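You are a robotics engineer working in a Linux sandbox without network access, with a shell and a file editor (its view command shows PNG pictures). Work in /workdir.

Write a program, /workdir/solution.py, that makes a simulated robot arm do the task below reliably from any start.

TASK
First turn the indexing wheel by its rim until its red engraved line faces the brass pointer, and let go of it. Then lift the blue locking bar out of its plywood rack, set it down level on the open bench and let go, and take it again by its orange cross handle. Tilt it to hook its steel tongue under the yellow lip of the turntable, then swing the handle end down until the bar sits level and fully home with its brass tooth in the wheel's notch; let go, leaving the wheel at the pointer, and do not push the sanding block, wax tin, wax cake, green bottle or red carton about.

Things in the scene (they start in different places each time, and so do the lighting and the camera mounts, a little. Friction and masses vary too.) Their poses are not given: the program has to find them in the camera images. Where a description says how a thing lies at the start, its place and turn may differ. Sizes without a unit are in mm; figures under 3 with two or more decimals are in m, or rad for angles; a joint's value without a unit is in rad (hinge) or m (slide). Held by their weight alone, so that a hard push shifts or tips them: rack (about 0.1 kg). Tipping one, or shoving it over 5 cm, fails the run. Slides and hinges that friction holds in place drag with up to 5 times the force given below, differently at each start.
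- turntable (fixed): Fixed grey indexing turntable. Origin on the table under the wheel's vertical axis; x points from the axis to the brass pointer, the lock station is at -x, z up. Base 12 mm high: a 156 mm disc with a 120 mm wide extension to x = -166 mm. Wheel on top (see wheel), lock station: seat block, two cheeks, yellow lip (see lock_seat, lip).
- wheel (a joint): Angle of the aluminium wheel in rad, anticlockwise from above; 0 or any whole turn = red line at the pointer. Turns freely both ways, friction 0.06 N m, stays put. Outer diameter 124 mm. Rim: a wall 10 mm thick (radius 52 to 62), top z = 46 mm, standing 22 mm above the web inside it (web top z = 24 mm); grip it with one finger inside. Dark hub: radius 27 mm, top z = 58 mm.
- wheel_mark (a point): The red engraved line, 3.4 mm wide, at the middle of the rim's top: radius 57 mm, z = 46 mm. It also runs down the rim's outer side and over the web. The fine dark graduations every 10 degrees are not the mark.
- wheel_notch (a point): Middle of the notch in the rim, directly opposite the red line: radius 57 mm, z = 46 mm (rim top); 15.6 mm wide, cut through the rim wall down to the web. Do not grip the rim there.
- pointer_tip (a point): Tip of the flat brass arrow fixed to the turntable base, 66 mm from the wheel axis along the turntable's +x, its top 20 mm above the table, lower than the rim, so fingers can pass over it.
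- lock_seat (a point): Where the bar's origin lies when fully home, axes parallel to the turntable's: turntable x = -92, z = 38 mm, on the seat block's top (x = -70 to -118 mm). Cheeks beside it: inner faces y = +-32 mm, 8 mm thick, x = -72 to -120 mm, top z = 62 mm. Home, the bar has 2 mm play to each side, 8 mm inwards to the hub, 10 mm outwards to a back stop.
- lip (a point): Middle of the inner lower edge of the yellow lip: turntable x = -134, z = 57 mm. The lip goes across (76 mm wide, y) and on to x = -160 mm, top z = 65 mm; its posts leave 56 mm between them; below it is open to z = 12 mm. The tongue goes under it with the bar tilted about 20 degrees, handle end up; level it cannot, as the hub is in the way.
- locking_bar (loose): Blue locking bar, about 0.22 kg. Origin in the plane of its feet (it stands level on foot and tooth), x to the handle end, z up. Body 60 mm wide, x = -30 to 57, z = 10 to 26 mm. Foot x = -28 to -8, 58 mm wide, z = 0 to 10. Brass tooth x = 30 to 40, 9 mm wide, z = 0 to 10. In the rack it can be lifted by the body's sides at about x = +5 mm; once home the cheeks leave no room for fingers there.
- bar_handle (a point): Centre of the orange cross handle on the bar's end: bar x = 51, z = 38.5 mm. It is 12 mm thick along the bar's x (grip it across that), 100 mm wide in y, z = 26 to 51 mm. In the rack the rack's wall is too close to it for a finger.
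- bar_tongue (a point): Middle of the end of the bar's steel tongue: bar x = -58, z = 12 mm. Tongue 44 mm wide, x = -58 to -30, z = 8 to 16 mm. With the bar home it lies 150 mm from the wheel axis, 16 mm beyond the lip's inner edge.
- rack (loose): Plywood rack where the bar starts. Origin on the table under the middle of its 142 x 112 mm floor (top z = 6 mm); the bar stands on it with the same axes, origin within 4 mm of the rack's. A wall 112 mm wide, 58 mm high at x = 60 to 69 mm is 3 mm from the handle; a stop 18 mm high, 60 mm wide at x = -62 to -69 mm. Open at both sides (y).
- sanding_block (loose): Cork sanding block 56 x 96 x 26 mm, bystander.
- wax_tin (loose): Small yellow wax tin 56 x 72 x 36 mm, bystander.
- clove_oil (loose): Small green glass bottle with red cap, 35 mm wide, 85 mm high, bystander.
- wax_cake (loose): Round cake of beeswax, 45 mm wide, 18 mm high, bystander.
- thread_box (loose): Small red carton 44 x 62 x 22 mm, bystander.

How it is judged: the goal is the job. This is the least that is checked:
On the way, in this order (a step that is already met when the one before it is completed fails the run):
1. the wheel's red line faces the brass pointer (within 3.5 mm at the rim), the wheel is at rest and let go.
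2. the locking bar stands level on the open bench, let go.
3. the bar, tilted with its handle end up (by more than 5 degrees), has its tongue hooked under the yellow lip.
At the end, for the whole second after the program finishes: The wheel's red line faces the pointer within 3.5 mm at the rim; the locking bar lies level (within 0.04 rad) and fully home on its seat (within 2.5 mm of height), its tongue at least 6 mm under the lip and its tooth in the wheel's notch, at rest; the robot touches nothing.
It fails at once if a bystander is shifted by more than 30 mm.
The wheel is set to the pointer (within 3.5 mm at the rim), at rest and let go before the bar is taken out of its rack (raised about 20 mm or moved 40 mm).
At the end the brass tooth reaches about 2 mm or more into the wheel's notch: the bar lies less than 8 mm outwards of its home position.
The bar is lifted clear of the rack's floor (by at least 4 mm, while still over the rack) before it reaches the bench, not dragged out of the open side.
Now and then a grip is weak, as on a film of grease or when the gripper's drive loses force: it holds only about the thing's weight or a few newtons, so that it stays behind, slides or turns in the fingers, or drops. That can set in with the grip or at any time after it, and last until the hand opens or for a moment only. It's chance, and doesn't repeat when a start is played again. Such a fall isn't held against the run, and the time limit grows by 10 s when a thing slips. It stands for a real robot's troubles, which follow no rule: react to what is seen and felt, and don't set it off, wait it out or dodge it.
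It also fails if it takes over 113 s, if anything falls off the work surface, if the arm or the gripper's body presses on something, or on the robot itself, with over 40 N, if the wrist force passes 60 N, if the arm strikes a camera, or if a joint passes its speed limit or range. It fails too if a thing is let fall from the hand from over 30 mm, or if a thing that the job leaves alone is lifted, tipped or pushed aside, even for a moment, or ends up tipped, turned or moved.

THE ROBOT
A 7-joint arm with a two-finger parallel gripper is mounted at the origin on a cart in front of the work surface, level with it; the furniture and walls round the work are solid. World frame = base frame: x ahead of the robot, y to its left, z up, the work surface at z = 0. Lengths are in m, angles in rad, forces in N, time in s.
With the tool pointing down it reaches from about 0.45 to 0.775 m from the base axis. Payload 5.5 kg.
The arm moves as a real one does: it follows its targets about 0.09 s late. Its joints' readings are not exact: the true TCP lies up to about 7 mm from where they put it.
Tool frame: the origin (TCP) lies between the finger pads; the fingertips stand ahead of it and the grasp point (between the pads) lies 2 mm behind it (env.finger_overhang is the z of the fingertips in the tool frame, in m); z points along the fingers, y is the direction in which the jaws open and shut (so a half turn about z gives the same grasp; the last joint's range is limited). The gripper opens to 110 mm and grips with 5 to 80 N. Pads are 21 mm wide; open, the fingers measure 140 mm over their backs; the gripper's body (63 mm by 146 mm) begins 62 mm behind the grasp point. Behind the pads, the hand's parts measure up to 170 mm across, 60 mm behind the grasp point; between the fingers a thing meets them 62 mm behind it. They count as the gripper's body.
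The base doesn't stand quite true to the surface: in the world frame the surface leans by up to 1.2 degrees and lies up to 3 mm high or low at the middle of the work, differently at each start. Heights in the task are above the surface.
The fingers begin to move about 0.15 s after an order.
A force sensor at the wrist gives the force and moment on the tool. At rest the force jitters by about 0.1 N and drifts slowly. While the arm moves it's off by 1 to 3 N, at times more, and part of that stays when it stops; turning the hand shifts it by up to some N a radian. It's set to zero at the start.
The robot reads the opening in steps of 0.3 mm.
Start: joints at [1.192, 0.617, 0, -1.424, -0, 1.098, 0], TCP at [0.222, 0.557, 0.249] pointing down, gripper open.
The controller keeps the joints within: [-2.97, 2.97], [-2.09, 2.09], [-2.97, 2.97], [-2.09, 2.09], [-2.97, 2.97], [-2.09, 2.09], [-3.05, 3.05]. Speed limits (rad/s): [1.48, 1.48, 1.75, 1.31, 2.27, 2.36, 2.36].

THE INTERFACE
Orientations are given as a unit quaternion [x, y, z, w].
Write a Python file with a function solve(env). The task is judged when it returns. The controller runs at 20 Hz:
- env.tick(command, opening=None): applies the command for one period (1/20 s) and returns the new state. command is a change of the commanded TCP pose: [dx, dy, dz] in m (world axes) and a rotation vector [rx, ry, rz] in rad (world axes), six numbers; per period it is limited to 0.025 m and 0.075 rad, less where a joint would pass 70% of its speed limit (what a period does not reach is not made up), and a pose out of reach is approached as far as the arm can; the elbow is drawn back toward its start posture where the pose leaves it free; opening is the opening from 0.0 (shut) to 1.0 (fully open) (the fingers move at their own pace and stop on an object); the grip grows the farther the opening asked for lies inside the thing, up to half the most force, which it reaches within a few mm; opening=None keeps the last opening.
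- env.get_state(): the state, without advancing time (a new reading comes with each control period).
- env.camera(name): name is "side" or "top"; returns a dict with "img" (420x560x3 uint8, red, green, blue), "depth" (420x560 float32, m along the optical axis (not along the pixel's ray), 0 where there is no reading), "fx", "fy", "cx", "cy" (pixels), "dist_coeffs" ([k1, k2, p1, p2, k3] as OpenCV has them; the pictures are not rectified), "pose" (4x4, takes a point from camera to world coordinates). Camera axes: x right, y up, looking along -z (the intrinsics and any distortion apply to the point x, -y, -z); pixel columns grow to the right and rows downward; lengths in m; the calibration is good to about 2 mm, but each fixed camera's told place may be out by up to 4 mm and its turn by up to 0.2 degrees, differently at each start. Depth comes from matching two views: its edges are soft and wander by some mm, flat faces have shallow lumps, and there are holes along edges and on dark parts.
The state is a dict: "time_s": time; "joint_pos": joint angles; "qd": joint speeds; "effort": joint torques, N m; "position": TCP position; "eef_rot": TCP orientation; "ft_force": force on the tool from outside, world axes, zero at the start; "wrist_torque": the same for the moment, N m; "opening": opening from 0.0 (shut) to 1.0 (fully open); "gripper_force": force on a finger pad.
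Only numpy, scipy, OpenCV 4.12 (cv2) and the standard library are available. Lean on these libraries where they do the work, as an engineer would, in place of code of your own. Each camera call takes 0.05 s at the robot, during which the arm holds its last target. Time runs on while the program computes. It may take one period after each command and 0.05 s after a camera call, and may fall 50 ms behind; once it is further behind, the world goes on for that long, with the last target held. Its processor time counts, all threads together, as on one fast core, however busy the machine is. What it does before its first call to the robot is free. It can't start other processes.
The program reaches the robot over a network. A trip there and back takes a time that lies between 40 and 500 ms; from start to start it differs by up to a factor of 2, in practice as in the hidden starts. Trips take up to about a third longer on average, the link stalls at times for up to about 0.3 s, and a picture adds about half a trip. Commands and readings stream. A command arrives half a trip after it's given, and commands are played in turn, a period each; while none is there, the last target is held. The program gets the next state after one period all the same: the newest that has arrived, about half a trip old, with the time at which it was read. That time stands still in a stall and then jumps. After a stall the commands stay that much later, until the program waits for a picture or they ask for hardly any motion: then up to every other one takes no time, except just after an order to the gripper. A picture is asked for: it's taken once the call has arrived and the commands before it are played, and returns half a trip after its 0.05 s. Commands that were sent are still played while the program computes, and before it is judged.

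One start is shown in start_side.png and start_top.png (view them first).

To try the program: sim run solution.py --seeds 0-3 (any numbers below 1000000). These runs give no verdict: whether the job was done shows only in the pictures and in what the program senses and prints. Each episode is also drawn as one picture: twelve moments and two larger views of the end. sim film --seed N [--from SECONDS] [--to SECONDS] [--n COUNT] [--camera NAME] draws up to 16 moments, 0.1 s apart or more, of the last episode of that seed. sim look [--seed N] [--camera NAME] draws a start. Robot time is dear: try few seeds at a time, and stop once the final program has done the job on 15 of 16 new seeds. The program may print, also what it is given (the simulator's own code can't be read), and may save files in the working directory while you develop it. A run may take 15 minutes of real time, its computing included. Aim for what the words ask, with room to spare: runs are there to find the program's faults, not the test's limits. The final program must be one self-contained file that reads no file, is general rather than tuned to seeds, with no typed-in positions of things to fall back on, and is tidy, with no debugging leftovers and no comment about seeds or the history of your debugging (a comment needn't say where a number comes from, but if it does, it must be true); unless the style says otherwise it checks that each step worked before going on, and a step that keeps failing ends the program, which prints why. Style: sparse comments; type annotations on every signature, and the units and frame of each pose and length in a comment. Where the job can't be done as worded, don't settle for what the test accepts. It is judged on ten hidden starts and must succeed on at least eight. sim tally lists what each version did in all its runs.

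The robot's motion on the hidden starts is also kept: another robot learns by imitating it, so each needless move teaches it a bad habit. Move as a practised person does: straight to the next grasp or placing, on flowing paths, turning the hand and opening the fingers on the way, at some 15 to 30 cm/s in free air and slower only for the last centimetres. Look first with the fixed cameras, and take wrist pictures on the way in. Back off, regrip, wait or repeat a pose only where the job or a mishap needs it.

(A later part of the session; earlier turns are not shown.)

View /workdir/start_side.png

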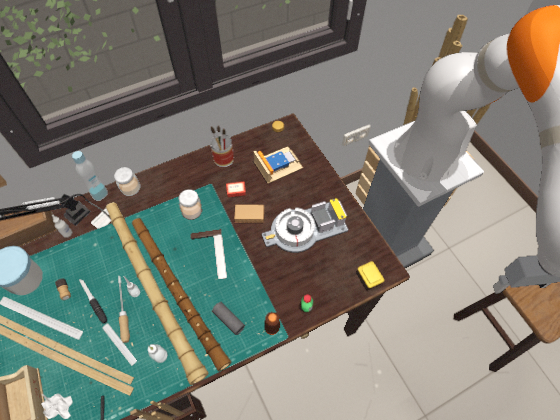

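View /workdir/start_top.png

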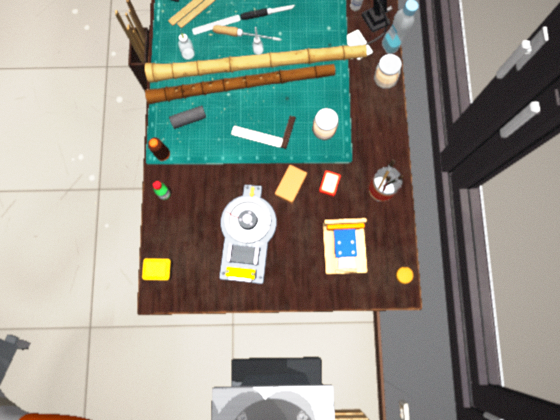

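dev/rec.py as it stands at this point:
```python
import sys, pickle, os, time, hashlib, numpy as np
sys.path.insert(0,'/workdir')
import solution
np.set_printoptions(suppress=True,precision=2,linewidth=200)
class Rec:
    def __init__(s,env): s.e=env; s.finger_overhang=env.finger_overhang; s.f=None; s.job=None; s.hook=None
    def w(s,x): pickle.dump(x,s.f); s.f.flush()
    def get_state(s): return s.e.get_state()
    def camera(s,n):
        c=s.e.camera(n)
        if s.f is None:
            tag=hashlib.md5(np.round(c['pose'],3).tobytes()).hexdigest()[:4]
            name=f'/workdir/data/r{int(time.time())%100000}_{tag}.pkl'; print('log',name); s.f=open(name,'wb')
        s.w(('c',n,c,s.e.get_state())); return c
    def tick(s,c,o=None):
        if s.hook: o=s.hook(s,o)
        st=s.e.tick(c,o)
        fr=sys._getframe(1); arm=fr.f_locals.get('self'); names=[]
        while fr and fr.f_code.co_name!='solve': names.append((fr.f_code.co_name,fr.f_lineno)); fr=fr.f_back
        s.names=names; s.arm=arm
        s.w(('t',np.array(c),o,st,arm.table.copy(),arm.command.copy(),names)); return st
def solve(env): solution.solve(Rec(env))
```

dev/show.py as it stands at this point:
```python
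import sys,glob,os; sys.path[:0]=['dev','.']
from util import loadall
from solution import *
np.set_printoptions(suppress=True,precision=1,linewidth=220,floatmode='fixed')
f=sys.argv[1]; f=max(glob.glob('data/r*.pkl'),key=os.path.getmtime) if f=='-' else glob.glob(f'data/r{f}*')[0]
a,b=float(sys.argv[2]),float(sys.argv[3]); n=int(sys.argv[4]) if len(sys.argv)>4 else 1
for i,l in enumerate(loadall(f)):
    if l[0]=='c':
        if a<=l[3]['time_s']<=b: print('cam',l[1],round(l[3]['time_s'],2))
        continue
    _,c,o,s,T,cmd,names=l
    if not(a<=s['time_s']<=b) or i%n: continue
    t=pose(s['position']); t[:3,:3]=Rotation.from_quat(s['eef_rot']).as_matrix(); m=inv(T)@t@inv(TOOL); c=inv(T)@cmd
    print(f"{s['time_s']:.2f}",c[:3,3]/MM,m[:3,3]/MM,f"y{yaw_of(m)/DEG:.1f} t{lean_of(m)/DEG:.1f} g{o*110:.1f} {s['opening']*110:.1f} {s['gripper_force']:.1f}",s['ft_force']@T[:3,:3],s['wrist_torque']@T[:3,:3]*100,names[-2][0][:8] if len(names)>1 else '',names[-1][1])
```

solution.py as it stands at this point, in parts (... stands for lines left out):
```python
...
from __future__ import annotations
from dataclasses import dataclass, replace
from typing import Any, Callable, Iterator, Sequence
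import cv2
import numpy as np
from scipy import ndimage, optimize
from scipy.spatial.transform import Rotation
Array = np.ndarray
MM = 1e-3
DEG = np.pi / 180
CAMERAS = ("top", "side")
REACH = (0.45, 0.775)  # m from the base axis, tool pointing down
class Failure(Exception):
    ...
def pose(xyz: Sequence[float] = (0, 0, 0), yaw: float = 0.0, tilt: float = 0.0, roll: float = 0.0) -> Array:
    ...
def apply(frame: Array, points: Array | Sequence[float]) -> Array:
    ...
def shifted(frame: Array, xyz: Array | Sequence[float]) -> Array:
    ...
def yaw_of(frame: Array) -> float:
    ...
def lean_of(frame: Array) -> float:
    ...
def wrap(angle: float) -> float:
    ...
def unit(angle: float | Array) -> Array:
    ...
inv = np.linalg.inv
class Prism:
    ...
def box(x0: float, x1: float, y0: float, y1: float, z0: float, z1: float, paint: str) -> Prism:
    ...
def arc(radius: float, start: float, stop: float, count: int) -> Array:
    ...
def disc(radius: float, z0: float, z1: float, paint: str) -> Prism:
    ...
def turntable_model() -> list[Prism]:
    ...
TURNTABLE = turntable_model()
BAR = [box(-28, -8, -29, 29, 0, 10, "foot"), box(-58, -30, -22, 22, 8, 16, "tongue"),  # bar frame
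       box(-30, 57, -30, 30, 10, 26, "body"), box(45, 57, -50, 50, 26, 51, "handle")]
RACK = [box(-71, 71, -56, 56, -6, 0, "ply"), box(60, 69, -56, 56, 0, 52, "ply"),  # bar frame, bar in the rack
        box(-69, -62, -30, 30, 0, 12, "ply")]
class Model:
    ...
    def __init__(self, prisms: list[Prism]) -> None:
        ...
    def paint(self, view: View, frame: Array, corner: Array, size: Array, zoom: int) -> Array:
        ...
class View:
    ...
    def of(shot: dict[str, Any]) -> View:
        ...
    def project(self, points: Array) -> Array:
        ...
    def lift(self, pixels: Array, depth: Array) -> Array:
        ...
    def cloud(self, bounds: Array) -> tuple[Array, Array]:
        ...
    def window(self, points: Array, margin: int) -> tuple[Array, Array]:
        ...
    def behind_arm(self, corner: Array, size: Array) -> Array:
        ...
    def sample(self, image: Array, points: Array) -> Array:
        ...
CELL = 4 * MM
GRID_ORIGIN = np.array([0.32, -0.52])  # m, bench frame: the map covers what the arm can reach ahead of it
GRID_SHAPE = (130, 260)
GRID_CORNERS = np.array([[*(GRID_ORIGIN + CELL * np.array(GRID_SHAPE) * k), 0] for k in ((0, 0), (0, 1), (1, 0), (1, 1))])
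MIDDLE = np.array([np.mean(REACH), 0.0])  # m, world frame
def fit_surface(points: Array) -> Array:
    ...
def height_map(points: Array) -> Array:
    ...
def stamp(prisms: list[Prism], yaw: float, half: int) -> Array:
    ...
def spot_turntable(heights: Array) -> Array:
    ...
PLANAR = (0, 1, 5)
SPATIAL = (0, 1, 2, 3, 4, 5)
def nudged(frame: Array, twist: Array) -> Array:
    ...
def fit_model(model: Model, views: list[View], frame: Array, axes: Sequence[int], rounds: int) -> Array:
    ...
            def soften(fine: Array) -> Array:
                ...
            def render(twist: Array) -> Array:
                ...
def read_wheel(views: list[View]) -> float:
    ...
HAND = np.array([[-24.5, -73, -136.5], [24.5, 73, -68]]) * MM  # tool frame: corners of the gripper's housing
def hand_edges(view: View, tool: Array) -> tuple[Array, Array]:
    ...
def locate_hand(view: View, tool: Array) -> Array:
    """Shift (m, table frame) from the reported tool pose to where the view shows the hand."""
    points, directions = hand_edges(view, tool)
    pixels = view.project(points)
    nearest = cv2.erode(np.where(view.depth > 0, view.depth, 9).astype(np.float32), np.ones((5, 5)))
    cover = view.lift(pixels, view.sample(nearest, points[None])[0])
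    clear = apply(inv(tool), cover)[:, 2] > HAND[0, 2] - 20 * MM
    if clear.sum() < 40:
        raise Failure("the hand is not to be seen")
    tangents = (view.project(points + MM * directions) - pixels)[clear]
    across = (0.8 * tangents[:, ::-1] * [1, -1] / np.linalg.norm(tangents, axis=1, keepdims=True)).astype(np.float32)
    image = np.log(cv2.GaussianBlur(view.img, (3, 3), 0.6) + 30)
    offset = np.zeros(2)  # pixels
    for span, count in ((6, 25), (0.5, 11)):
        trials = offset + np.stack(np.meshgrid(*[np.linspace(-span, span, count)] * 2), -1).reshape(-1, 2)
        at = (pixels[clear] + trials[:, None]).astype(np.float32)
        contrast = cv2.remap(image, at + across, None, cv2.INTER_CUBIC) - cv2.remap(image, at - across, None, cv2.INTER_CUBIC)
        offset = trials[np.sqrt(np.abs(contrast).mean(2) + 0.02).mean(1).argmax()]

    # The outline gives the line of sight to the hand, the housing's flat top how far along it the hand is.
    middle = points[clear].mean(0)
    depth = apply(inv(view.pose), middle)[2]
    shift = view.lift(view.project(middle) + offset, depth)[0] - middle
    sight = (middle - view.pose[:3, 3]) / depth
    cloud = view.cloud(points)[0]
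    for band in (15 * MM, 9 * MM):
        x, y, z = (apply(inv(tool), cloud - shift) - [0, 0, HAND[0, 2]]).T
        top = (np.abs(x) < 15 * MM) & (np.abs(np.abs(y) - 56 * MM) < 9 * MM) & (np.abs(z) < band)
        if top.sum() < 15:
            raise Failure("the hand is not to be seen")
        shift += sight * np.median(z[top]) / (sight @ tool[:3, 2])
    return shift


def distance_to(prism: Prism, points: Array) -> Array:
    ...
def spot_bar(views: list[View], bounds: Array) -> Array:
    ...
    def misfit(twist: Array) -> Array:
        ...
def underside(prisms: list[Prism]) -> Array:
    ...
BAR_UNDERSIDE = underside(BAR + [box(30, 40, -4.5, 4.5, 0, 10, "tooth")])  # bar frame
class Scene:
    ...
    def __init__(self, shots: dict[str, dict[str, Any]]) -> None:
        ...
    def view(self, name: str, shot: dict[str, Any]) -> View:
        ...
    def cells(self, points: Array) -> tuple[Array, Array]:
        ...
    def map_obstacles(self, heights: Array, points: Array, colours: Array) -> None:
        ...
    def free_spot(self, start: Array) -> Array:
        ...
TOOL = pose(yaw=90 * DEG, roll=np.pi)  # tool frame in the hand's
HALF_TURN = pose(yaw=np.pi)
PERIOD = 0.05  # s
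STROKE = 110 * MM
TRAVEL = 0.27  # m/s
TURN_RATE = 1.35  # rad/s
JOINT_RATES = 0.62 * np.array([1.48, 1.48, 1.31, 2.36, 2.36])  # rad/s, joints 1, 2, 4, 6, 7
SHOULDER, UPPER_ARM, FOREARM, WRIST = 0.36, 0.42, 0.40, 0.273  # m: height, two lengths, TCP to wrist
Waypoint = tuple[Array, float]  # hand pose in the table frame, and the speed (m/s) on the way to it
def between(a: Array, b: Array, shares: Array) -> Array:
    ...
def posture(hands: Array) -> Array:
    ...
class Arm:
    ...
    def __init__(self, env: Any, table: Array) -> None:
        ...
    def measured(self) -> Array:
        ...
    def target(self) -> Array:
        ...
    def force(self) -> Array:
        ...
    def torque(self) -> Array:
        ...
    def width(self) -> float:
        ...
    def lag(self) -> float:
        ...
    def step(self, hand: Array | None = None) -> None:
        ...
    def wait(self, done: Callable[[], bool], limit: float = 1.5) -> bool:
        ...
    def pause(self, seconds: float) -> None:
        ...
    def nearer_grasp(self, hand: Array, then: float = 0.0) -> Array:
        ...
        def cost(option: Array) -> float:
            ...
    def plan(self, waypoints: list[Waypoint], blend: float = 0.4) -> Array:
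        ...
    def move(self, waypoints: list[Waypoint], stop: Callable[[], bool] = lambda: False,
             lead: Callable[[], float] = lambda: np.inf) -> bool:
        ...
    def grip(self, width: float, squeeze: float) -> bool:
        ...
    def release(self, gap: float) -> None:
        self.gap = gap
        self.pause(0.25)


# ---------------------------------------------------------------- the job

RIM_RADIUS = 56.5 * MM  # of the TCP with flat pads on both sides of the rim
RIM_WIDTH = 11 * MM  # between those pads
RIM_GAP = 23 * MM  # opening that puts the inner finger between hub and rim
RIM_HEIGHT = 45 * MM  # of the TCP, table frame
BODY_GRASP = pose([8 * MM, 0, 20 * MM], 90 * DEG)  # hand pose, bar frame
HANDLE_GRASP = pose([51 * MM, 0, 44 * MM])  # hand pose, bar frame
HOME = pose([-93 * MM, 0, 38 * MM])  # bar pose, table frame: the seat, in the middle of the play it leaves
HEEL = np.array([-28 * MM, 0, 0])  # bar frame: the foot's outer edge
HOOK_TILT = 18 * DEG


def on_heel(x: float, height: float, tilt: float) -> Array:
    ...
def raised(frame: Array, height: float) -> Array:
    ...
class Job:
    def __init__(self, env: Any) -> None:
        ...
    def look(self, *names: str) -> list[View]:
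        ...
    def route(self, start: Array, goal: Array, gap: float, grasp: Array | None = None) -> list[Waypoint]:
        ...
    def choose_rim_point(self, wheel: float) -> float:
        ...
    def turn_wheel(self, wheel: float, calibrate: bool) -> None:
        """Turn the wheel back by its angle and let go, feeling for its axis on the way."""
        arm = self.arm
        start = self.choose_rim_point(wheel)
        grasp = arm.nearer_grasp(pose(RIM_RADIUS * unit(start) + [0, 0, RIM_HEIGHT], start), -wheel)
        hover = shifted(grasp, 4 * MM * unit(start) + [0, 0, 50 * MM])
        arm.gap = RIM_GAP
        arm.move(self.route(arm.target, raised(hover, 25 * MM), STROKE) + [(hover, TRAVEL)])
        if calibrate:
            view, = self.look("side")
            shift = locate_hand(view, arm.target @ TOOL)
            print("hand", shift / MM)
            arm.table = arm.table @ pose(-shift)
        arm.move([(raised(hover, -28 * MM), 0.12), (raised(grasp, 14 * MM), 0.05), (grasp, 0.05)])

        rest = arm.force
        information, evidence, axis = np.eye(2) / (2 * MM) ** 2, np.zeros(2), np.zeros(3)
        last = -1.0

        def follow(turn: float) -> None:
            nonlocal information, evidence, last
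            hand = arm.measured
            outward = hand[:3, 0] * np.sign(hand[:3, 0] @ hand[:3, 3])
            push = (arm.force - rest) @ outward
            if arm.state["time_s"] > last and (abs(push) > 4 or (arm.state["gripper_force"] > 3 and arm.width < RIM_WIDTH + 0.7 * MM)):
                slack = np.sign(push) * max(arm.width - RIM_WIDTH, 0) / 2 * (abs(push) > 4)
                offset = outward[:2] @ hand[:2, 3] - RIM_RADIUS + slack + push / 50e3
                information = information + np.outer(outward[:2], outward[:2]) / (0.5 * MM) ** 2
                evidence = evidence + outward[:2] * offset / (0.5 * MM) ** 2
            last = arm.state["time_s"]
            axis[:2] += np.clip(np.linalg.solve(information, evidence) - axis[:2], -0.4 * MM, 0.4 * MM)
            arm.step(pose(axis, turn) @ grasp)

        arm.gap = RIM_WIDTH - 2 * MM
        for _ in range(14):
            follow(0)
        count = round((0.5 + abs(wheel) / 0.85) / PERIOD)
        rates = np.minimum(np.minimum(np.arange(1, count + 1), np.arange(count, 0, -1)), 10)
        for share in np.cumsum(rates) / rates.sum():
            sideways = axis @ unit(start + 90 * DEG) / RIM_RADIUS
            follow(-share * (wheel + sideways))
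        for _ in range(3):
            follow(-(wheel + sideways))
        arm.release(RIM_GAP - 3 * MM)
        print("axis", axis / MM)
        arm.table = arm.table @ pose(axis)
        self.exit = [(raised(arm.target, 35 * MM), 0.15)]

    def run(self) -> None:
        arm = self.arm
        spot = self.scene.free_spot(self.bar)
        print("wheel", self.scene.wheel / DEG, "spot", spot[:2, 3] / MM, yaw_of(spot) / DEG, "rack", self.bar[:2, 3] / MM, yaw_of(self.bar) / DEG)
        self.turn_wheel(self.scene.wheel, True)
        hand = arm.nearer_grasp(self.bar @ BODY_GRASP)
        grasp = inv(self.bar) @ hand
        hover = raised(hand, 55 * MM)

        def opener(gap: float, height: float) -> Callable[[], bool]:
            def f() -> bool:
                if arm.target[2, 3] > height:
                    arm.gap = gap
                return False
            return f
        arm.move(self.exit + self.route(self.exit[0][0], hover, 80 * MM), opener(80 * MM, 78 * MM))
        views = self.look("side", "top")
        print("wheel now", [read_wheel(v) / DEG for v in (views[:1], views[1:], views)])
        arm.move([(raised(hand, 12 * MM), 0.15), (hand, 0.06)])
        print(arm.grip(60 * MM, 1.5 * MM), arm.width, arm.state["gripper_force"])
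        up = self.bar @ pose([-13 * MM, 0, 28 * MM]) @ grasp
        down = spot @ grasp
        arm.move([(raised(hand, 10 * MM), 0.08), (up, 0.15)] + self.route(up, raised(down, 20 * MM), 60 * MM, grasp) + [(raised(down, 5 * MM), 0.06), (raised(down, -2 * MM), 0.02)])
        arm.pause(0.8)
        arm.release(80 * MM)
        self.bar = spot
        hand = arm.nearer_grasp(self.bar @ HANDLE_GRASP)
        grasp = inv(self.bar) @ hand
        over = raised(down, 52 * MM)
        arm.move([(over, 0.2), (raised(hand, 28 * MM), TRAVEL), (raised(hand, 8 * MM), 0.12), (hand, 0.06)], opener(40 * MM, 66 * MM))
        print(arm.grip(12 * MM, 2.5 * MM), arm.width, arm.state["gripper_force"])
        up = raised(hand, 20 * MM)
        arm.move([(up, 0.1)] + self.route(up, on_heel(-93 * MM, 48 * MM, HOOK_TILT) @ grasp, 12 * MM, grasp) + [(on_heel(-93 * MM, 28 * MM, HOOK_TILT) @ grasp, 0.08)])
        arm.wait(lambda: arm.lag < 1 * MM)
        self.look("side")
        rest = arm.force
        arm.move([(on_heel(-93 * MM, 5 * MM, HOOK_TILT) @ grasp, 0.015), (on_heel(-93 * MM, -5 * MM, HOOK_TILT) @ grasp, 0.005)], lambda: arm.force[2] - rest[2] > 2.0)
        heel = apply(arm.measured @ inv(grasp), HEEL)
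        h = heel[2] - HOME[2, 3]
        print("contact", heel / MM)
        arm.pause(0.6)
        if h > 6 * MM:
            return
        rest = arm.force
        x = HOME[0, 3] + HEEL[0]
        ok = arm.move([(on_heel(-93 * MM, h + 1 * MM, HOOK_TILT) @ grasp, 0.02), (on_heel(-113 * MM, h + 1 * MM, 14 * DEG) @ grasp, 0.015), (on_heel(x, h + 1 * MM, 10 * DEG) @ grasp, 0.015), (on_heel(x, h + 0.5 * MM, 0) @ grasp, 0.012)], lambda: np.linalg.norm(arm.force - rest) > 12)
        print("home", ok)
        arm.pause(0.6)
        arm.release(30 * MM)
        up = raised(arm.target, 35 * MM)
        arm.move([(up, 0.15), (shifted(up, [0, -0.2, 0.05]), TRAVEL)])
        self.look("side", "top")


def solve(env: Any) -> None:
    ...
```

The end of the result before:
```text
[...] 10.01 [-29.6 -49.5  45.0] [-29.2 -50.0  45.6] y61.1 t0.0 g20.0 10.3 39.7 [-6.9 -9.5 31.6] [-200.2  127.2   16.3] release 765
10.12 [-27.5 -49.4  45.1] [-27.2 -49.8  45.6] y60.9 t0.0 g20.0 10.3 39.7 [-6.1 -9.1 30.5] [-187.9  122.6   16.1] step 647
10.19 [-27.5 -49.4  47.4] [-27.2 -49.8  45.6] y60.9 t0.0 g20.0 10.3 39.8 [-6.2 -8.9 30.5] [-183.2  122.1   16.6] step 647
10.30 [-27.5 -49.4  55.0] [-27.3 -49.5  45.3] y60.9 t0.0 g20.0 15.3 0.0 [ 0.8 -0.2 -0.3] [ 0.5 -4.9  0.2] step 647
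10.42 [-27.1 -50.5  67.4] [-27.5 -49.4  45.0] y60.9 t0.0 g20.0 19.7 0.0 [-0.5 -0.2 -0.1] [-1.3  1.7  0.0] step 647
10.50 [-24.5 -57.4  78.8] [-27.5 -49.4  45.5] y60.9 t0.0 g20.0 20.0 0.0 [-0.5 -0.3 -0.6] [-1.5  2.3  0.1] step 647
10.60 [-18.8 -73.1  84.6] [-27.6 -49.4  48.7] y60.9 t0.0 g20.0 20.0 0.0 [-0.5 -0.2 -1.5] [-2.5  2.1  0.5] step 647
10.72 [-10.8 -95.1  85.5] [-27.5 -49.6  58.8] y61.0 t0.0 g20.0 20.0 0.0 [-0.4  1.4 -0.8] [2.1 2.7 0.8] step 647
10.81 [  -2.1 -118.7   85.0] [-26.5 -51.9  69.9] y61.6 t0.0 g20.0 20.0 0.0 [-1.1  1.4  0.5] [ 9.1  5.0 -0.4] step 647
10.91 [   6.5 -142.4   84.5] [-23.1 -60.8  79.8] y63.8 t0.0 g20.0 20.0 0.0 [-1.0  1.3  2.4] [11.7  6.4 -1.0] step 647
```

```bash
cd /workdir; python3 - <<'EOF'
s=open('solution.py').read()
s=s.replace('''            last = arm.state["time_s"]
''','''                axis[2] += 0.4 * (hand[2, 3] + (arm.force - rest)[2] / 150e3 - RIM_HEIGHT - axis[2])
            last = arm.state["time_s"]
''').replace("arm.table = arm.table @ pose(axis)","arm.table = arm.table @ pose([*axis[:2], 0])").replace("RIM_WIDTH = 11 * MM","RIM_WIDTH = 10.5 * MM").replace("((6, 25), (0.5, 11))","((7, 29), (0.5, 11))")
s=s.replace('''[(raised(down, 5 * MM), 0.06), (raised(down, -2 * MM), 0.02)])
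''','''[(raised(down, 5 * MM), 0.06), (raised(down, -3 * MM), 0.02)], ease)
''').replace('''        down = spot @ grasp
''','''        down = spot @ grasp
        def ease() -> bool:
            if np.linalg.norm((arm.target - down)[:3, 3]) < 20 * MM:
                arm.gap = 59.55 * MM
            return False
''').replace('''        self.look("side")
        rest = arm.force
''','''        arm.gap = 11.25 * MM
        arm.pause(0.5)
        self.look("side")
        rest = arm.force
''').replace("BODY_GRASP = pose([8 * MM","BODY_GRASP = pose([10 * MM")
open('solution.py','w').write(s)
EOF
sim run dev/rec.py --seeds 3; python3 dev/show.py - 13.5 40 2 | cut -c1-135
```

```text
seed 3: ran (30.72 s, 0.39 s of it while the program computed)
  peaks (forces smoothed over 0.04 s; joint_speed as a share of its limit): {'wrist_N': 28.55, 'joint_speed': 0.49}
  printed:
    log /workdir/data/r15695_1f5d.pkl
    wheel 67.38660859856202 spot [-120.03 -179.22] 0.0 rack [-139.89 -325.89] -9.726024322568326
    hand [2.36 1.36 3.46]
    axis [-2.09  1.32 -0.03]
    wheel now [np.float64(-0.25502212829586096), np.float64(0.36456749038623654), np.float64(0.00858101943640697)]
    True 0.059702624434389145 29.904634058475494
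    True 0.011878009049773756 39.9979430437088
    contact [-93.05   0.01  37.83]
    home False
seed 3 drawn, picture: /workdir/pics/film_11_3.png
1 run
13.56 [-136.7 -299.0   73.0] [-133.9 -326.1   39.6] y80.3 t0.0 g58.5 59.4 40.0 [-0.6 -1.8 -5.7] [-3.4  1.8 -0.4] move 797
13.67 [-131.8 -276.3   79.7] [-137.3 -320.5   52.8] y80.6 t0.0 g58.5 59.4 40.0 [-1.3 -3.1 -3.2] [-12.2  10.4   0.0] move 797
13.76 [-126.3 -251.6   78.3] [-137.8 -309.5   65.1] y81.3 t0.0 g58.5 59.4 40.0 [-2.1 -3.8 -0.4] [-11.9  11.8  -0.3] move 797
13.87 [-120.9 -227.7   69.8] [-134.2 -288.6   76.1] y82.7 t0.0 g58.5 59.4 40.0 [-2.0 -3.2 -0.4] [-6.2  8.3 -0.1] move 797
13.97 [-116.0 -205.9   57.2] [-128.5 -262.9   78.9] y84.4 t0.0 g58.5 59.4 40.0 [-1.4  0.8 -0.9] [1.4 4.2 0.0] move 797
14.07 [-112.3 -189.4   44.9] [-123.0 -238.7   73.6] y86.0 t0.0 g58.5 59.4 40.0 [-3.3  0.5  0.6] [ 5.2  3.3 -0.3] move 797
14.15 [-110.5 -181.2   35.8] [-119.2 -221.3   65.8] y87.2 t0.0 g59.6 59.4 40.0 [-2.1 -0.2 -1.3] [7.6 5.3 0.6] move 797
14.28 [-110.0 -179.3   29.5] [-113.9 -196.8   50.4] y88.8 t0.0 g59.6 59.4 40.0 [ 0.5  2.7 -3.5] [17.2  2.2  0.9] move 797
14.38 [-110.0 -179.2   25.2] [-111.4 -184.8   39.9] y89.6 t0.0 g59.6 59.4 40.0 [ 0.7  2.3 -3.1] [17.6  0.7 -0.4] move 797
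14.47 [-110.0 -179.2   22.4] [-110.3 -180.1   32.4] y89.9 t0.0 g59.6 59.4 40.0 [ 0.2  0.7 -3.5] [ 8.8  3.6 -0.0] move 797
14.57 [-110.0 -179.2   20.3] [-110.2 -179.2   27.2] y90.0 t0.0 g59.6 59.7 7.4 [-0.1 -0.6 -3.0] [ 2.7  4.6 -0.3] move 797
14.66 [-110.0 -179.2   18.6] [-110.1 -179.2   24.1] y90.0 t0.0 g59.6 59.7 7.3 [-0.4 -0.7 -3.1] [1.7 4.4 0.1] move 797
14.78 [-110.0 -179.2   17.5] [-110.1 -179.2   21.2] y90.0 t0.0 g59.6 59.7 7.3 [-0.1 -0.3 -2.7] [ 1.8  5.1 -0.7] move 797
14.88 [-110.0 -179.2   17.0] [-109.9 -179.2   19.6] y90.0 t0.0 g59.6 59.7 7.2 [-1.9  0.3 13.2] [25.8 35.5  4.1] move 797
14.97 [-110.0 -179.2   17.0] [-109.8 -179.3   18.2] y90.0 t0.0 g59.6 59.7 7.2 [-1.2  0.5 12.9] [24.8 18.5  4.4] pause 798
15.07 [-110.0 -179.2   17.0] [-109.8 -179.3   17.5] y90.0 t0.0 g59.6 59.7 7.2 [-1.0 -0.3 13.0] [17.8 15.8  3.4] pause 798
15.17 [-110.0 -179.2   17.0] [-109.7 -179.3   17.3] y90.0 t0.0 g59.6 59.7 7.2 [-1.0 -0.0 13.2] [13.8 17.7  4.0] pause 798
15.27 [-110.0 -179.2   17.0] [-109.7 -179.3   17.3] y90.0 t0.0 g59.6 59.7 7.2 [-1.4 -0.5 14.2] [ 8.1 25.5  4.0] pause 798
15.37 [-110.0 -179.2   17.0] [-109.7 -179.3   17.3] y90.0 t0.0 g59.6 59.7 7.2 [-1.4 -0.5 14.3] [ 7.3 25.7  4.3] pause 798
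15.47 [-110.0 -179.2   17.0] [-109.8 -179.3   17.3] y90.0 t0.0 g59.6 59.7 7.2 [-1.5 -0.4 14.1] [ 8.2 25.2  4.4] pause 798
15.57 [-110.0 -179.2   17.0] [-109.7 -179.3   17.3] y90.0 t0.0 g59.6 59.7 7.2 [-1.4 -0.4 14.1] [ 8.2 24.0  3.6] pause 798
15.68 [-110.0 -179.2   17.0] [-109.8 -179.3   17.3] y90.0 t0.0 g59.6 59.7 7.2 [-1.4 -0.4 14.0] [ 8.7 25.4  4.4] pause 798
15.78 [-110.0 -179.2   17.0] [-109.8 -179.3   17.3] y90.0 t0.0 g80.0 59.7 7.2 [-1.4 -0.3 14.2] [ 7.2 24.8  5.0] release 799
15.87 [-110.0 -179.2   17.0] [-109.7 -179.3   17.3] y90.0 t0.0 g80.0 59.7 7.2 [-1.4 -0.3 14.0] [ 7.7 24.2  5.2] release 799
15.97 [-110.0 -179.2   17.0] [-109.8 -179.3   17.3] y90.0 t0.0 g80.0 59.7 7.2 [-1.6 -0.4 14.0] [ 7.3 24.7  5.1] release 799
16.07 [-110.0 -179.2   17.2] [-109.7 -179.3   17.3] y90.0 t0.0 g80.0 59.7 7.2 [-1.3 -0.3 14.0] [ 8.3 25.1  4.6] move 804
16.18 [-110.0 -179.2   20.3] [-110.0 -179.2   17.1] y90.0 t0.0 g80.0 74.4 0.0 [ 0.0 -0.6 -0.4] [1.3 4.6 0.4] move 804
16.27 [-110.0 -179.2   30.3] [-110.1 -179.2   17.1] y90.0 t0.0 g80.0 79.4 0.0 [-0.1 -0.5 -0.6] [1.2 4.1 0.3] move 804
16.37 [-109.9 -179.2   46.6] [-110.1 -179.2   18.5] y90.0 t0.0 g80.0 80.0 0.0 [-0.3 -0.7 -1.3] [2.4 3.5 0.3] move 804
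16.48 [-109.1 -179.2   61.7] [-110.2 -179.2   25.6] y90.0 t0.0 g80.0 80.0 0.0 [-0.4 -0.6 -2.6] [2.4 3.5 1.5] move 804
16.57 [-107.0 -179.2   69.8] [-110.1 -179.1   39.2] y89.9 t0.0 g40.0 80.0 0.0 [ 0.1 -0.5 -0.1] [1.4 3.6 0.4] move 804
16.68 [-103.8 -179.2   71.9] [-109.4 -179.3   54.9] y88.8 t0.0 g40.0 80.0 0.0 [-0.3 -0.9  1.7] [2.4 5.3 1.1] move 804
16.77 [-100.3 -179.2   72.0] [-108.0 -179.3   65.5] y85.8 t0.0 g40.0 80.0 0.0 [ 0.0 -0.2  1.4] [1.7 5.3 1.2] move 804
16.87 [ -96.8 -179.2   72.0] [-105.4 -179.3   70.7] y80.0 t0.0 g40.0 76.9 0.0 [ 0.0  0.9 -0.6] [1.4 5.0 1.4] move 804
16.98 [ -93.3 -179.2   72.0] [-101.9 -179.3   71.9] y72.2 t0.0 g40.0 47.2 0.0 [-0.0  0.4  0.3] [1.9 3.3 0.3] move 804
17.07 [ -89.8 -179.2   72.0] [ -98.5 -179.2   72.0] y64.5 t0.0 g40.0 40.9 0.0 [-0.1  0.6  0.3] [3.1 3.3 0.0] move 804
17.16 [ -86.2 -179.2   72.0] [ -95.5 -179.2   72.0] y58.1 t0.0 g40.0 40.0 0.0 [ 0.5  0.6 -2.1] [0.4 3.8 0.1] move 804
17.27 [ -82.7 -179.2   72.0] [ -91.7 -179.2   72.0] y49.7 t0.0 g40.0 40.0 0.0 [ 0.6 -1.3 -2.3] [ 2.0  4.7 -0.3] move 804
17.38 [ -79.2 -179.2   72.0] [ -87.9 -179.2   72.0] y41.3 t0.0 g40.0 40.0 0.0 [ 0.7 -1.8 -0.6] [ 1.2  4.1 -0.4] move 804
17.46 [ -75.7 -179.2   72.0] [ -85.0 -179.2   72.0] y34.9 t0.0 g40.0 40.0 0.0 [-0.4 -1.1 -1.3] [ 1.0  2.9 -0.0] move 804
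17.57 [ -72.4 -179.2   71.1] [ -81.1 -179.2   72.0] y26.5 t0.0 g40.0 40.0 0.0 [-1.0  0.1 -0.2] [ 0.8  3.7 -0.8] move 804
17.68 [ -70.1 -179.2   66.9] [ -77.3 -179.2   72.0] y18.1 t0.0 g40.0 40.0 0.0 [ 0.3 -1.7  0.4] [ 1.7  3.5 -0.5] move 804
17.77 [ -69.2 -179.2   59.0] [ -73.9 -179.2   71.5] y10.7 t0.0 g40.0 40.0 0.0 [1.2 0.5 0.4] [ 1.1  3.3 -1.8] move 804
17.86 [ -69.0 -179.2   50.9] [ -71.5 -179.2   69.5] y5.6 t0.0 g40.0 40.0 0.0 [-1.2  0.9  0.5] [ 1.2  2.0 -1.3] move 804
17.95 [ -69.0 -179.2   46.0] [ -69.8 -179.2   64.4] y2.0 t0.0 g40.0 40.0 0.0 [-0.7 -0.4  0.2] [ 1.2  2.7 -0.4] move 804
18.07 [ -69.0 -179.2   44.3] [ -69.1 -179.2   54.5] y0.3 t0.0 g40.0 40.0 0.0 [-0.6  0.0 -0.9] [1.0 4.4 0.1] move 804
18.17 [ -69.0 -179.2   44.0] [ -69.1 -179.2   48.6] y0.0 t0.0 g9.5 40.0 0.0 [ 0.3 -1.8 -1.1] [ 1.2  3.3 -0.5] grip 805
18.25 [ -69.0 -179.2   44.0] [ -69.1 -179.2   45.6] y0.0 t0.0 g9.5 40.0 0.0 [ 0.4 -0.4 -0.9] [0.2 4.8 0.4] grip 805
18.38 [ -69.0 -179.2   44.0] [ -69.1 -179.2   44.1] y-0.0 t0.0 g9.5 40.0 0.0 [ 0.0 -0.4 -0.3] [1.8 3.6 0.0] grip 805
18.48 [ -69.0 -179.2   44.0] [ -69.1 -179.2   44.0] y-0.0 t0.0 g9.5 40.0 0.0 [ 0.0 -0.6 -0.4] [ 1.5  4.2 -0.5] grip 805
18.57 [ -69.0 -179.2   44.0] [ -69.0 -179.2   44.0] y-0.0 t0.0 g9.5 20.9 0.0 [-0.0 -0.6 -0.2] [1.7 4.2 0.1] grip 805
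18.68 [ -69.0 -179.2   44.0] [ -69.0 -179.2   44.0] y-0.0 t0.0 g9.5 11.9 40.0 [ 0.0 -0.6  1.3] [ 3.5 28.6  0.0] grip 805
18.77 [ -69.0 -179.2   44.1] [ -69.0 -179.2   44.0] y-0.0 t0.0 g9.5 11.9 40.0 [-0.1 -0.6  1.2] [ 3.3 27.6  0.3] move 807
18.88 [ -69.0 -179.2   45.6] [ -69.1 -179.2   44.0] y-0.0 t0.0 g9.5 11.9 40.0 [-0.2 -0.4  1.1] [ 4.4 26.3 -1.1] move 807
18.96 [ -69.0 -179.0   50.7] [ -69.1 -179.2   44.0] y-0.0 t0.0 g9.5 11.9 40.0 [-0.3 -0.3  0.9] [ 4.6 28.1 -0.6] move 807
19.07 [ -68.3 -175.6   59.9] [ -69.1 -179.2   44.7] y-0.0 t0.0 g9.5 11.9 40.0 [ 0.4 -0.7 -3.5] [ 1.9 -6.6 -0.1] move 807
19.18 [ -66.0 -164.6   72.2] [ -69.1 -179.1   48.3] y-0.0 t0.0 g9.5 11.9 40.0 [-0.5 -1.4 -3.7] [-2.1 -3.9  1.4] move 807
19.27 [ -62.1 -145.9   86.4] [ -68.8 -177.5   54.8] y-0.0 t0.1 g9.5 11.9 40.0 [-0.7 -2.0 -2.8] [-10.0  -3.6   0.5] move 807
19.38 [ -57.5 -124.1  101.2] [ -67.0 -169.8   66.6] y-0.0 t1.0 g9.5 11.9 40.0 [-0.7 -4.0 -3.1] [-16.8   1.0  -0.7] move 807
19.45 [ -52.8 -101.9  115.7] [ -64.7 -159.0   76.4] y-0.0 t2.1 g9.5 11.9 40.0 [-1.2 -2.1 -3.2] [-12.7   4.3  -0.3] move 807
19.56 [-48.0 -78.9 128.4] [ -60.2 -137.7   91.9] y-0.0 t4.2 g9.5 11.9 40.0 [ 2.0  0.2 -3.1] [-2.4 10.2 -0.3] move 807
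19.67 [-42.9 -54.5 137.9] [ -55.2 -113.9  107.8] y-0.0 t6.6 g9.5 11.9 40.0 [-0.1  0.3 -1.7] [ 0.4 18.7  0.2] move 807
19.77 [-37.8 -30.2 144.4] [-50.0 -89.6 122.6] y-0.0 t9.0 g9.5 11.9 40.0 [ 0.2 -3.5 -0.3] [-2.2 26.4 -0.1] move 807
19.87 [-33.8 -11.4 147.0] [-45.4 -67.8 132.7] y-0.0 t11.2 g9.5 11.9 40.0 [ 0.1 -0.7 -1.9] [-1.5 33.9 -0.5] move 807
19.96 [-31.9  -2.1 144.2] [-40.7 -45.3 140.2] y0.0 t13.5 g9.5 11.9 40.0 [-2.8 -0.9 -0.8] [ 3.7 40.6  0.0] move 807
20.07 [-31.5  -0.1 138.4] [-35.6 -19.8 145.7] y0.0 t16.0 g9.5 11.9 40.0 [-0.2  2.5 -2.1] [20.0 46.6  4.5] move 807
20.18 [-31.5   0.0 134.0] [-32.8  -6.2 145.4] y0.0 t17.3 g9.5 11.9 40.0 [-0.4  1.6 -3.1] [19.9 51.0  5.3] move 807
20.27 [-31.5   0.0 132.4] [-31.8  -0.9 140.8] y0.0 t17.9 g9.5 11.9 40.0 [-0.4  0.8 -2.8] [ 7.6 57.2  3.1] move 807
20.38 [-31.5   0.0 132.3] [-31.6  -0.1 135.8] y0.0 t18.0 g9.5 11.9 40.0 [-0.6 -0.2 -3.6] [ 2.6 60.2  1.8] wait 808
20.48 [-31.5   0.0 132.3] [-31.6   0.0 133.0] y0.0 t18.0 g9.5 11.9 40.0 [-0.2 -0.5 -3.3] [ 0.2 58.1 -1.1] wait 808
20.57 [-31.5   0.0 132.3] [-31.6  -0.0 132.3] y-0.0 t18.0 g11.2 11.9 40.0 [-0.0 -0.5 -2.9] [ 0.3 60.3  0.4] pause 810
20.67 [-31.5   0.0 132.3] [-31.6   0.0 132.2] y0.0 t18.0 g11.2 11.9 40.0 [-0.3 -0.6 -2.8] [ 1.0 58.5 -0.6] pause 810
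20.77 [-31.5   0.0 132.3] [-31.6   0.0 132.2] y-0.0 t18.0 g11.2 11.9 40.0 [-0.4 -0.3 -3.0] [ 0.3 57.7  0.6] pause 810
20.87 [-31.5   0.0 132.3] [-31.6  -0.0 132.2] y-0.0 t18.0 g11.2 11.9 26.3 [-0.1 -0.4 -2.6] [ 0.3 57.7  0.1] pause 810
20.95 [-31.5   0.0 132.3] [-31.6  -0.0 132.2] y-0.0 t18.0 g11.2 11.9 24.5 [-0.1 -0.4 -2.7] [ 0.8 57.8  0.3] pause 810
21.05 [-31.5   0.0 132.3] [-31.6  -0.0 132.2] y-0.0 t18.0 g11.2 11.9 24.5 [-0.1 -0.6 -2.9] [ 1.4 58.4 -0.5] look 811
cam side 21.44
21.49 [-31.5   0.0 132.3] [-31.5  -0.0 132.2] y0.0 t18.0 g11.2 11.9 24.5 [-0.1 -0.4 -2.7] [ 0.8 57.3 -0.1] look 811
21.60 [-31.5   0.0 132.2] [-31.5  -0.0 132.2] y-0.0 t18.0 g11.2 11.9 24.5 [-0.2 -0.3 -2.8] [ 1.7 56.8 -0.1] move 813
21.70 [-31.5   0.0 132.0] [-31.6   0.0 132.2] y-0.0 t18.0 g11.2 11.9 24.5 [-0.1 -0.3 -2.7] [ 1.7 59.4  1.2] move 813
21.79 [-31.5   0.0 131.3] [-31.6   0.0 132.2] y0.0 t18.0 g11.2 11.9 24.5 [-0.1 -0.3 -2.6] [-0.1 58.1 -1.1] move 813
21.90 [-31.5   0.0 130.0] [-31.6  -0.0 132.0] y-0.0 t18.0 g11.2 11.9 24.5 [ 0.0 -0.3 -2.8] [ 0.2 57.9  0.5] move 813
22.00 [-31.5   0.0 128.5] [-31.5  -0.0 131.5] y0.0 t18.0 g11.2 11.9 24.5 [-0.0 -0.2 -3.0] [ 0.8 57.9  0.3] move 813
22.10 [-31.5   0.0 127.0] [-31.5  -0.0 130.4] y-0.0 t18.0 g11.2 11.9 24.5 [-0.2 -0.4 -2.7] [ 1.0 59.3 -0.3] move 813
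22.18 [-31.5   0.0 125.5] [-31.6  -0.0 129.3] y-0.0 t18.0 g11.2 11.9 24.5 [-0.2 -0.6 -2.5] [ 0.6 58.0 -0.4] move 813
22.28 [-31.5   0.0 124.0] [-31.6  -0.0 127.7] y-0.0 t18.0 g11.2 11.9 24.5 [-0.4 -0.1 -2.3] [ 1.1 57.4  0.6] move 813
22.40 [-31.5   0.0 122.5] [-31.6  -0.0 126.0] y-0.0 t18.0 g11.2 11.9 24.5 [-0.8 -0.2 -2.7] [ 0.6 58.2 -0.1] move 813
22.49 [-31.5   0.0 121.0] [-31.5   0.0 124.6] y-0.0 t18.0 g11.2 11.9 24.5 [-0.6 -0.2 -2.4] [ 1.2 57.4  0.8] move 813
22.60 [-31.5   0.0 119.5] [-31.5  -0.0 123.0] y-0.0 t18.0 g11.2 11.9 24.5 [-0.2 -0.6 -2.2] [ 0.4 57.8 -0.0] move 813
22.70 [-31.5   0.0 118.0] [-31.6  -0.0 121.5] y0.0 t18.0 g11.2 11.9 24.5 [-0.4 -0.4 -2.2] [ 1.2 58.3  0.2] move 813
22.79 [-31.5   0.0 116.5] [-31.6  -0.0 120.1] y-0.0 t18.0 g11.2 11.9 24.5 [ 0.0 -0.1 -2.5] [ 1.1 58.7 -0.9] move 813
22.90 [-31.5   0.0 115.0] [-31.6  -0.0 118.5] y-0.0 t18.0 g11.2 11.9 24.5 [-0.4 -0.1 -2.6] [ 0.6 58.0  0.1] move 813
22.99 [-31.5   0.0 113.5] [-31.6  -0.0 117.1] y-0.0 t18.0 g11.2 11.9 24.5 [ 0.1 -0.6 -2.7] [ 0.3 58.2 -0.2] move 813
23.10 [-31.5   0.0 112.0] [-31.6   0.0 115.5] y0.0 t18.0 g11.2 11.9 24.5 [-0.5 -0.1 -2.7] [ 1.0 57.9 -0.3] move 813
23.19 [-31.5   0.0 110.6] [-31.5  -0.0 114.1] y-0.0 t18.0 g11.2 11.9 24.5 [ 0.1 -0.2 -2.8] [ 0.4 58.6  0.2] move 813
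23.29 [-31.5   0.0 109.5] [-31.5  -0.0 112.6] y-0.0 t18.0 g11.2 11.9 24.5 [ 0.0 -0.3 -2.7] [ 1.2 57.3  0.2] move 813
23.40 [-31.5   0.0 108.7] [-31.6   0.0 111.1] y-0.0 t18.0 g11.2 11.9 24.5 [ 0.2 -0.7 -2.7] [-0.4 58.3 -0.2] move 813
23.49 [-31.5   0.0 108.2] [-31.6  -0.0 109.9] y-0.0 t18.0 g11.2 11.9 24.5 [-0.1 -0.4 -2.8] [-0.3 59.2 -0.6] move 813
23.60 [-31.5   0.0 107.7] [-31.6  -0.0 108.9] y-0.0 t18.0 g11.2 11.9 24.5 [-0.0 -0.5 -2.9] [ 1.0 58.3  0.7] move 813
23.68 [-31.5   0.0 107.2] [-31.5   0.0 108.4] y0.0 t18.0 g11.2 11.9 24.5 [-0.1 -0.5 -2.9] [ 0.0 58.8  0.9] move 813
23.80 [-31.5   0.0 106.7] [-31.6   0.0 107.8] y-0.0 t18.0 g11.2 11.9 24.5 [-0.1 -0.0 -2.7] [ 0.1 57.9 -0.3] move 813
23.90 [-31.5   0.0 106.2] [-31.6  -0.0 107.3] y0.0 t18.0 g11.2 11.9 24.5 [ 0.1 -0.1 -2.4] [ 0.4 57.9  0.3] move 813
23.99 [-31.5   0.0 105.7] [-31.6   0.0 106.8] y0.0 t18.0 g11.2 11.9 24.5 [-0.3 -0.3 -2.6] [ 1.2 58.5  0.5] move 813
24.10 [-31.5   0.0 105.2] [-31.6  -0.0 106.3] y0.0 t18.0 g11.2 11.9 24.5 [-0.2 -0.3 -2.5] [ 0.5 57.4 -0.5] move 813
24.19 [-31.5   0.0 104.7] [-31.6  -0.0 105.8] y-0.0 t18.0 g11.2 11.9 24.5 [-0.1 -0.2 -2.6] [ 0.8 57.4 -0.2] move 813
24.30 [-31.5   0.0 104.2] [-31.5  -0.0 105.3] y-0.0 t18.0 g11.2 11.9 24.5 [-0.4 -0.1 -2.5] [ 0.9 58.1  0.4] move 813
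24.39 [-31.5   0.0 103.7] [-31.5  -0.0 104.8] y-0.0 t18.0 g11.2 11.9 24.5 [-0.1 -0.1 -2.8] [ 1.8 57.5  0.3] move 813
24.49 [-31.5   0.0 103.2] [-31.5   0.0 104.3] y-0.0 t18.0 g11.2 11.9 24.6 [-0.7 -0.2 -0.9] [-0.9 66.1 -0.4] move 813
24.60 [-31.5   0.0 102.7] [-31.4   0.0 103.9] y-0.0 t18.0 g11.2 11.9 25.4 [ 0.6 -0.3  3.0] [-2.1 43.0  0.1] pause 817
24.70 [-31.5   0.0 102.7] [-31.2   0.0 103.6] y-0.0 t18.0 g11.2 11.9 26.5 [ 1.6 -0.6  5.9] [-2.9 23.8  1.0] pause 817
24.80 [-31.5   0.0 102.7] [-31.1   0.0 103.2] y-0.0 t18.1 g11.2 11.9 28.0 [ 1.5 -0.5  7.6] [-2.4 14.7  0.9] pause 817
24.88 [-31.5   0.0 102.7] [-31.0   0.0 103.1] y-0.0 t18.1 g11.2 11.9 28.1 [ 1.7 -0.1  8.2] [-3.3 10.3  0.0] pause 817
25.00 [-31.5   0.0 102.7] [-31.0   0.0 103.0] y-0.0 t18.1 g11.2 11.9 28.1 [ 1.6 -0.4  8.3] [-3.7 11.5  0.1] pause 817
25.10 [-31.5   0.0 102.7] [-31.0   0.0 103.0] y-0.0 t18.1 g11.2 11.9 28.1 [ 1.6 -0.3  8.4] [-3.3 10.9  0.8] pause 817
25.18 [-31.5   0.0 102.7] [-31.0   0.0 103.0] y-0.0 t18.1 g11.2 11.9 28.1 [ 1.4 -0.3  8.1] [-4.3 11.2  0.2] move 822
25.30 [-31.5   0.0 102.8] [-31.0   0.0 103.0] y-0.0 t18.1 g11.2 11.9 28.1 [ 1.5 -0.2  8.2] [-4.0 12.1  1.3] move 822
25.40 [-31.5   0.0 103.3] [-31.0   0.0 103.0] y-0.0 t18.1 g11.2 11.9 28.1 [ 1.6 -0.3  8.1] [-4.0 12.6  0.6] move 822
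25.49 [-31.9   0.0 104.1] [-31.0   0.0 103.1] y-0.0 t18.1 g11.2 11.9 27.8 [ 1.5 -0.4  7.7] [-4.1 18.4  0.0] move 822
25.60 [-32.8   0.0 104.5] [-31.2   0.0 103.4] y0.0 t18.0 g11.2 11.9 26.3 [-0.1 -0.4  5.1] [-4.1 51.1  0.7] move 822
25.70 [-34.1   0.0 104.3] [-31.7  -0.0 103.9] y-0.0 t17.9 g11.2 11.9 24.3 [-0.5 -1.0  1.5] [-7.2 60.1 -1.3] move 822
25.80 [-35.5   0.0 103.9] [-32.5   0.0 104.3] y-0.0 t17.7 g11.2 11.9 24.5 [-0.0 -0.2 -2.2] [ 1.4 56.4  0.5] move 822
25.88 [-36.9   0.0 103.5] [-33.4  -0.0 104.4] y-0.0 t17.5 g11.2 11.9 24.5 [-0.2 -0.5 -2.0] [ 0.7 55.7  0.1] move 822
25.99 [-38.4   0.0 103.1] [-34.9   0.0 104.0] y0.0 t17.1 g11.2 11.9 24.5 [-0.2 -0.1 -3.3] [ 0.9 55.1  0.3] move 822
26.08 [-39.8   0.0 102.7] [-36.2  -0.0 103.7] y0.0 t16.8 g11.2 11.9 24.5 [-0.8  0.2 -3.5] [ 0.6 54.5  0.4] move 822
26.20 [-40.5   0.0 102.5] [-37.9  -0.0 103.2] y-0.0 t16.3 g11.2 11.9 24.5 [ 0.0 -0.0 -2.8] [ 1.0 52.4 -0.0] pause 824
26.29 [-40.5   0.0 102.5] [-39.2  -0.0 102.8] y-0.0 t16.0 g11.2 11.9 24.5 [ 0.1 -0.1 -2.8] [ 0.8 51.4  0.4] pause 824
26.39 [-40.5   0.0 102.5] [-40.4  -0.0 102.5] y-0.0 t15.7 g11.2 11.9 24.5 [ 0.1 -0.6 -3.0] [ 1.4 52.2  0.4] pause 824
26.49 [-40.5   0.0 102.5] [-40.6  -0.0 102.4] y-0.0 t15.7 g11.2 11.9 24.5 [-0.1 -0.3 -2.5] [ 0.8 50.9 -0.2] pause 824
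26.60 [-40.5   0.0 102.5] [-40.6  -0.0 102.4] y0.0 t15.7 g11.2 11.9 24.5 [-0.1 -0.3 -2.5] [ 1.2 49.7  0.6] pause 824
26.69 [-40.5   0.0 102.5] [-40.6  -0.0 102.4] y-0.0 t15.6 g11.2 11.9 24.5 [-0.0 -0.2 -2.6] [ 1.7 49.9  0.1] pause 824
26.80 [-40.5   0.0 102.5] [-40.6  -0.0 102.4] y0.0 t15.6 g30.0 11.9 24.5 [-0.0 -0.4 -2.6] [ 0.6 50.2  0.2] release 825
26.90 [-40.5   0.0 102.5] [-40.6   0.0 102.4] y-0.0 t15.6 g30.0 11.9 24.5 [-0.4 -0.2 -2.7] [ 0.8 50.1 -0.5] release 825
27.00 [-40.5   0.0 102.5] [-40.6  -0.0 102.4] y-0.0 t15.6 g30.0 11.9 24.5 [-0.1 -0.5 -2.7] [ 0.6 50.4 -0.7] move 827
27.07 [-40.5   0.0 103.3] [-40.6  -0.0 102.4] y-0.0 t15.6 g30.0 12.5 0.0 [-0.5 -0.5 -0.7] [ 0.8 45.2  0.1] move 827
27.20 [-40.5   0.0 107.9] [-40.5  -0.0 102.5] y-0.0 t15.7 g30.0 28.4 0.0 [-0.3 -0.4 -0.5] [ 0.6 44.4 -0.0] move 827
27.30 [-40.5  -0.6 118.1] [-40.6  -0.0 102.9] y-0.0 t15.7 g30.0 29.7 0.0 [-0.5 -0.1 -1.2] [ 1.0 44.4  0.5] move 827
27.40 [-40.5  -6.0 130.5] [-40.6  -0.0 105.7] y-0.0 t15.6 g30.0 30.0 0.0 [ 0.1  0.1 -2.0] [ 0.8 46.0  0.1] move 827
27.49 [-40.5 -20.8 140.8] [-40.7  -0.2 112.6] y0.0 t15.6 g30.0 30.0 0.0 [-0.1 -0.3 -2.0] [ 4.0 45.2  1.8] move 827
27.59 [-40.5 -43.8 148.3] [-40.6  -2.9 123.9] y0.0 t15.6 g30.0 30.0 0.0 [ 0.6  1.0 -1.9] [10.3 44.9  3.6] move 827
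27.69 [-40.5 -69.8 154.9] [-40.4 -12.6 135.3] y0.0 t15.7 g30.0 30.0 0.0 [-0.5 -0.1  0.6] [14.5 43.2  4.9] move 827
27.80 [-40.5 -96.0 161.5] [-40.3 -33.2 144.9] y0.0 t15.7 g30.0 30.0 0.0 [0.1 0.4 0.7] [ 8.6 43.7  2.4] move 827
27.90 [ -40.5 -122.2  168.0] [-40.3 -58.0 151.9] y0.0 t15.7 g30.0 30.0 0.0 [ 0.9  1.8 -2.3] [ 3.3 43.0  1.2] move 827
28.00 [ -40.5 -148.4  174.6] [-40.3 -84.0 158.5] y0.0 t15.7 g30.0 30.0 0.0 [ 0.2 -0.6 -1.8] [ 1.0 44.3  0.7] move 827
28.10 [ -40.5 -173.0  180.7] [ -40.3 -110.3  165.0] y-0.0 t15.7 g30.0 30.0 0.0 [ 0.8 -1.1 -1.5] [ 0.6 44.6  0.6] move 827
28.20 [ -40.5 -190.8  185.2] [ -40.3 -136.4  171.6] y-0.0 t15.7 g30.0 30.0 0.0 [ 0.3 -1.7 -1.6] [ 0.6 44.2  0.2] move 827
28.29 [ -40.5 -198.7  187.2] [ -40.4 -159.8  177.4] y-0.0 t15.7 g30.0 30.0 0.0 [-1.3 -1.3  0.1] [-5.1 43.0 -1.8] move 827
28.38 [ -40.5 -200.0  187.5] [ -40.4 -179.9  182.4] y-0.0 t15.7 g30.0 30.0 0.0 [-0.8 -2.1  1.5] [-9.1 43.7 -2.1] look 828
cam side 28.8
cam top 29.15
29.20 [ -40.5 -200.0  187.5] [ -40.5 -200.0  187.5] y-0.0 t15.7 g30.0 30.0 0.0 [-0.2 -0.3 -0.4] [ 1.8 43.7  0.7] look 828
```

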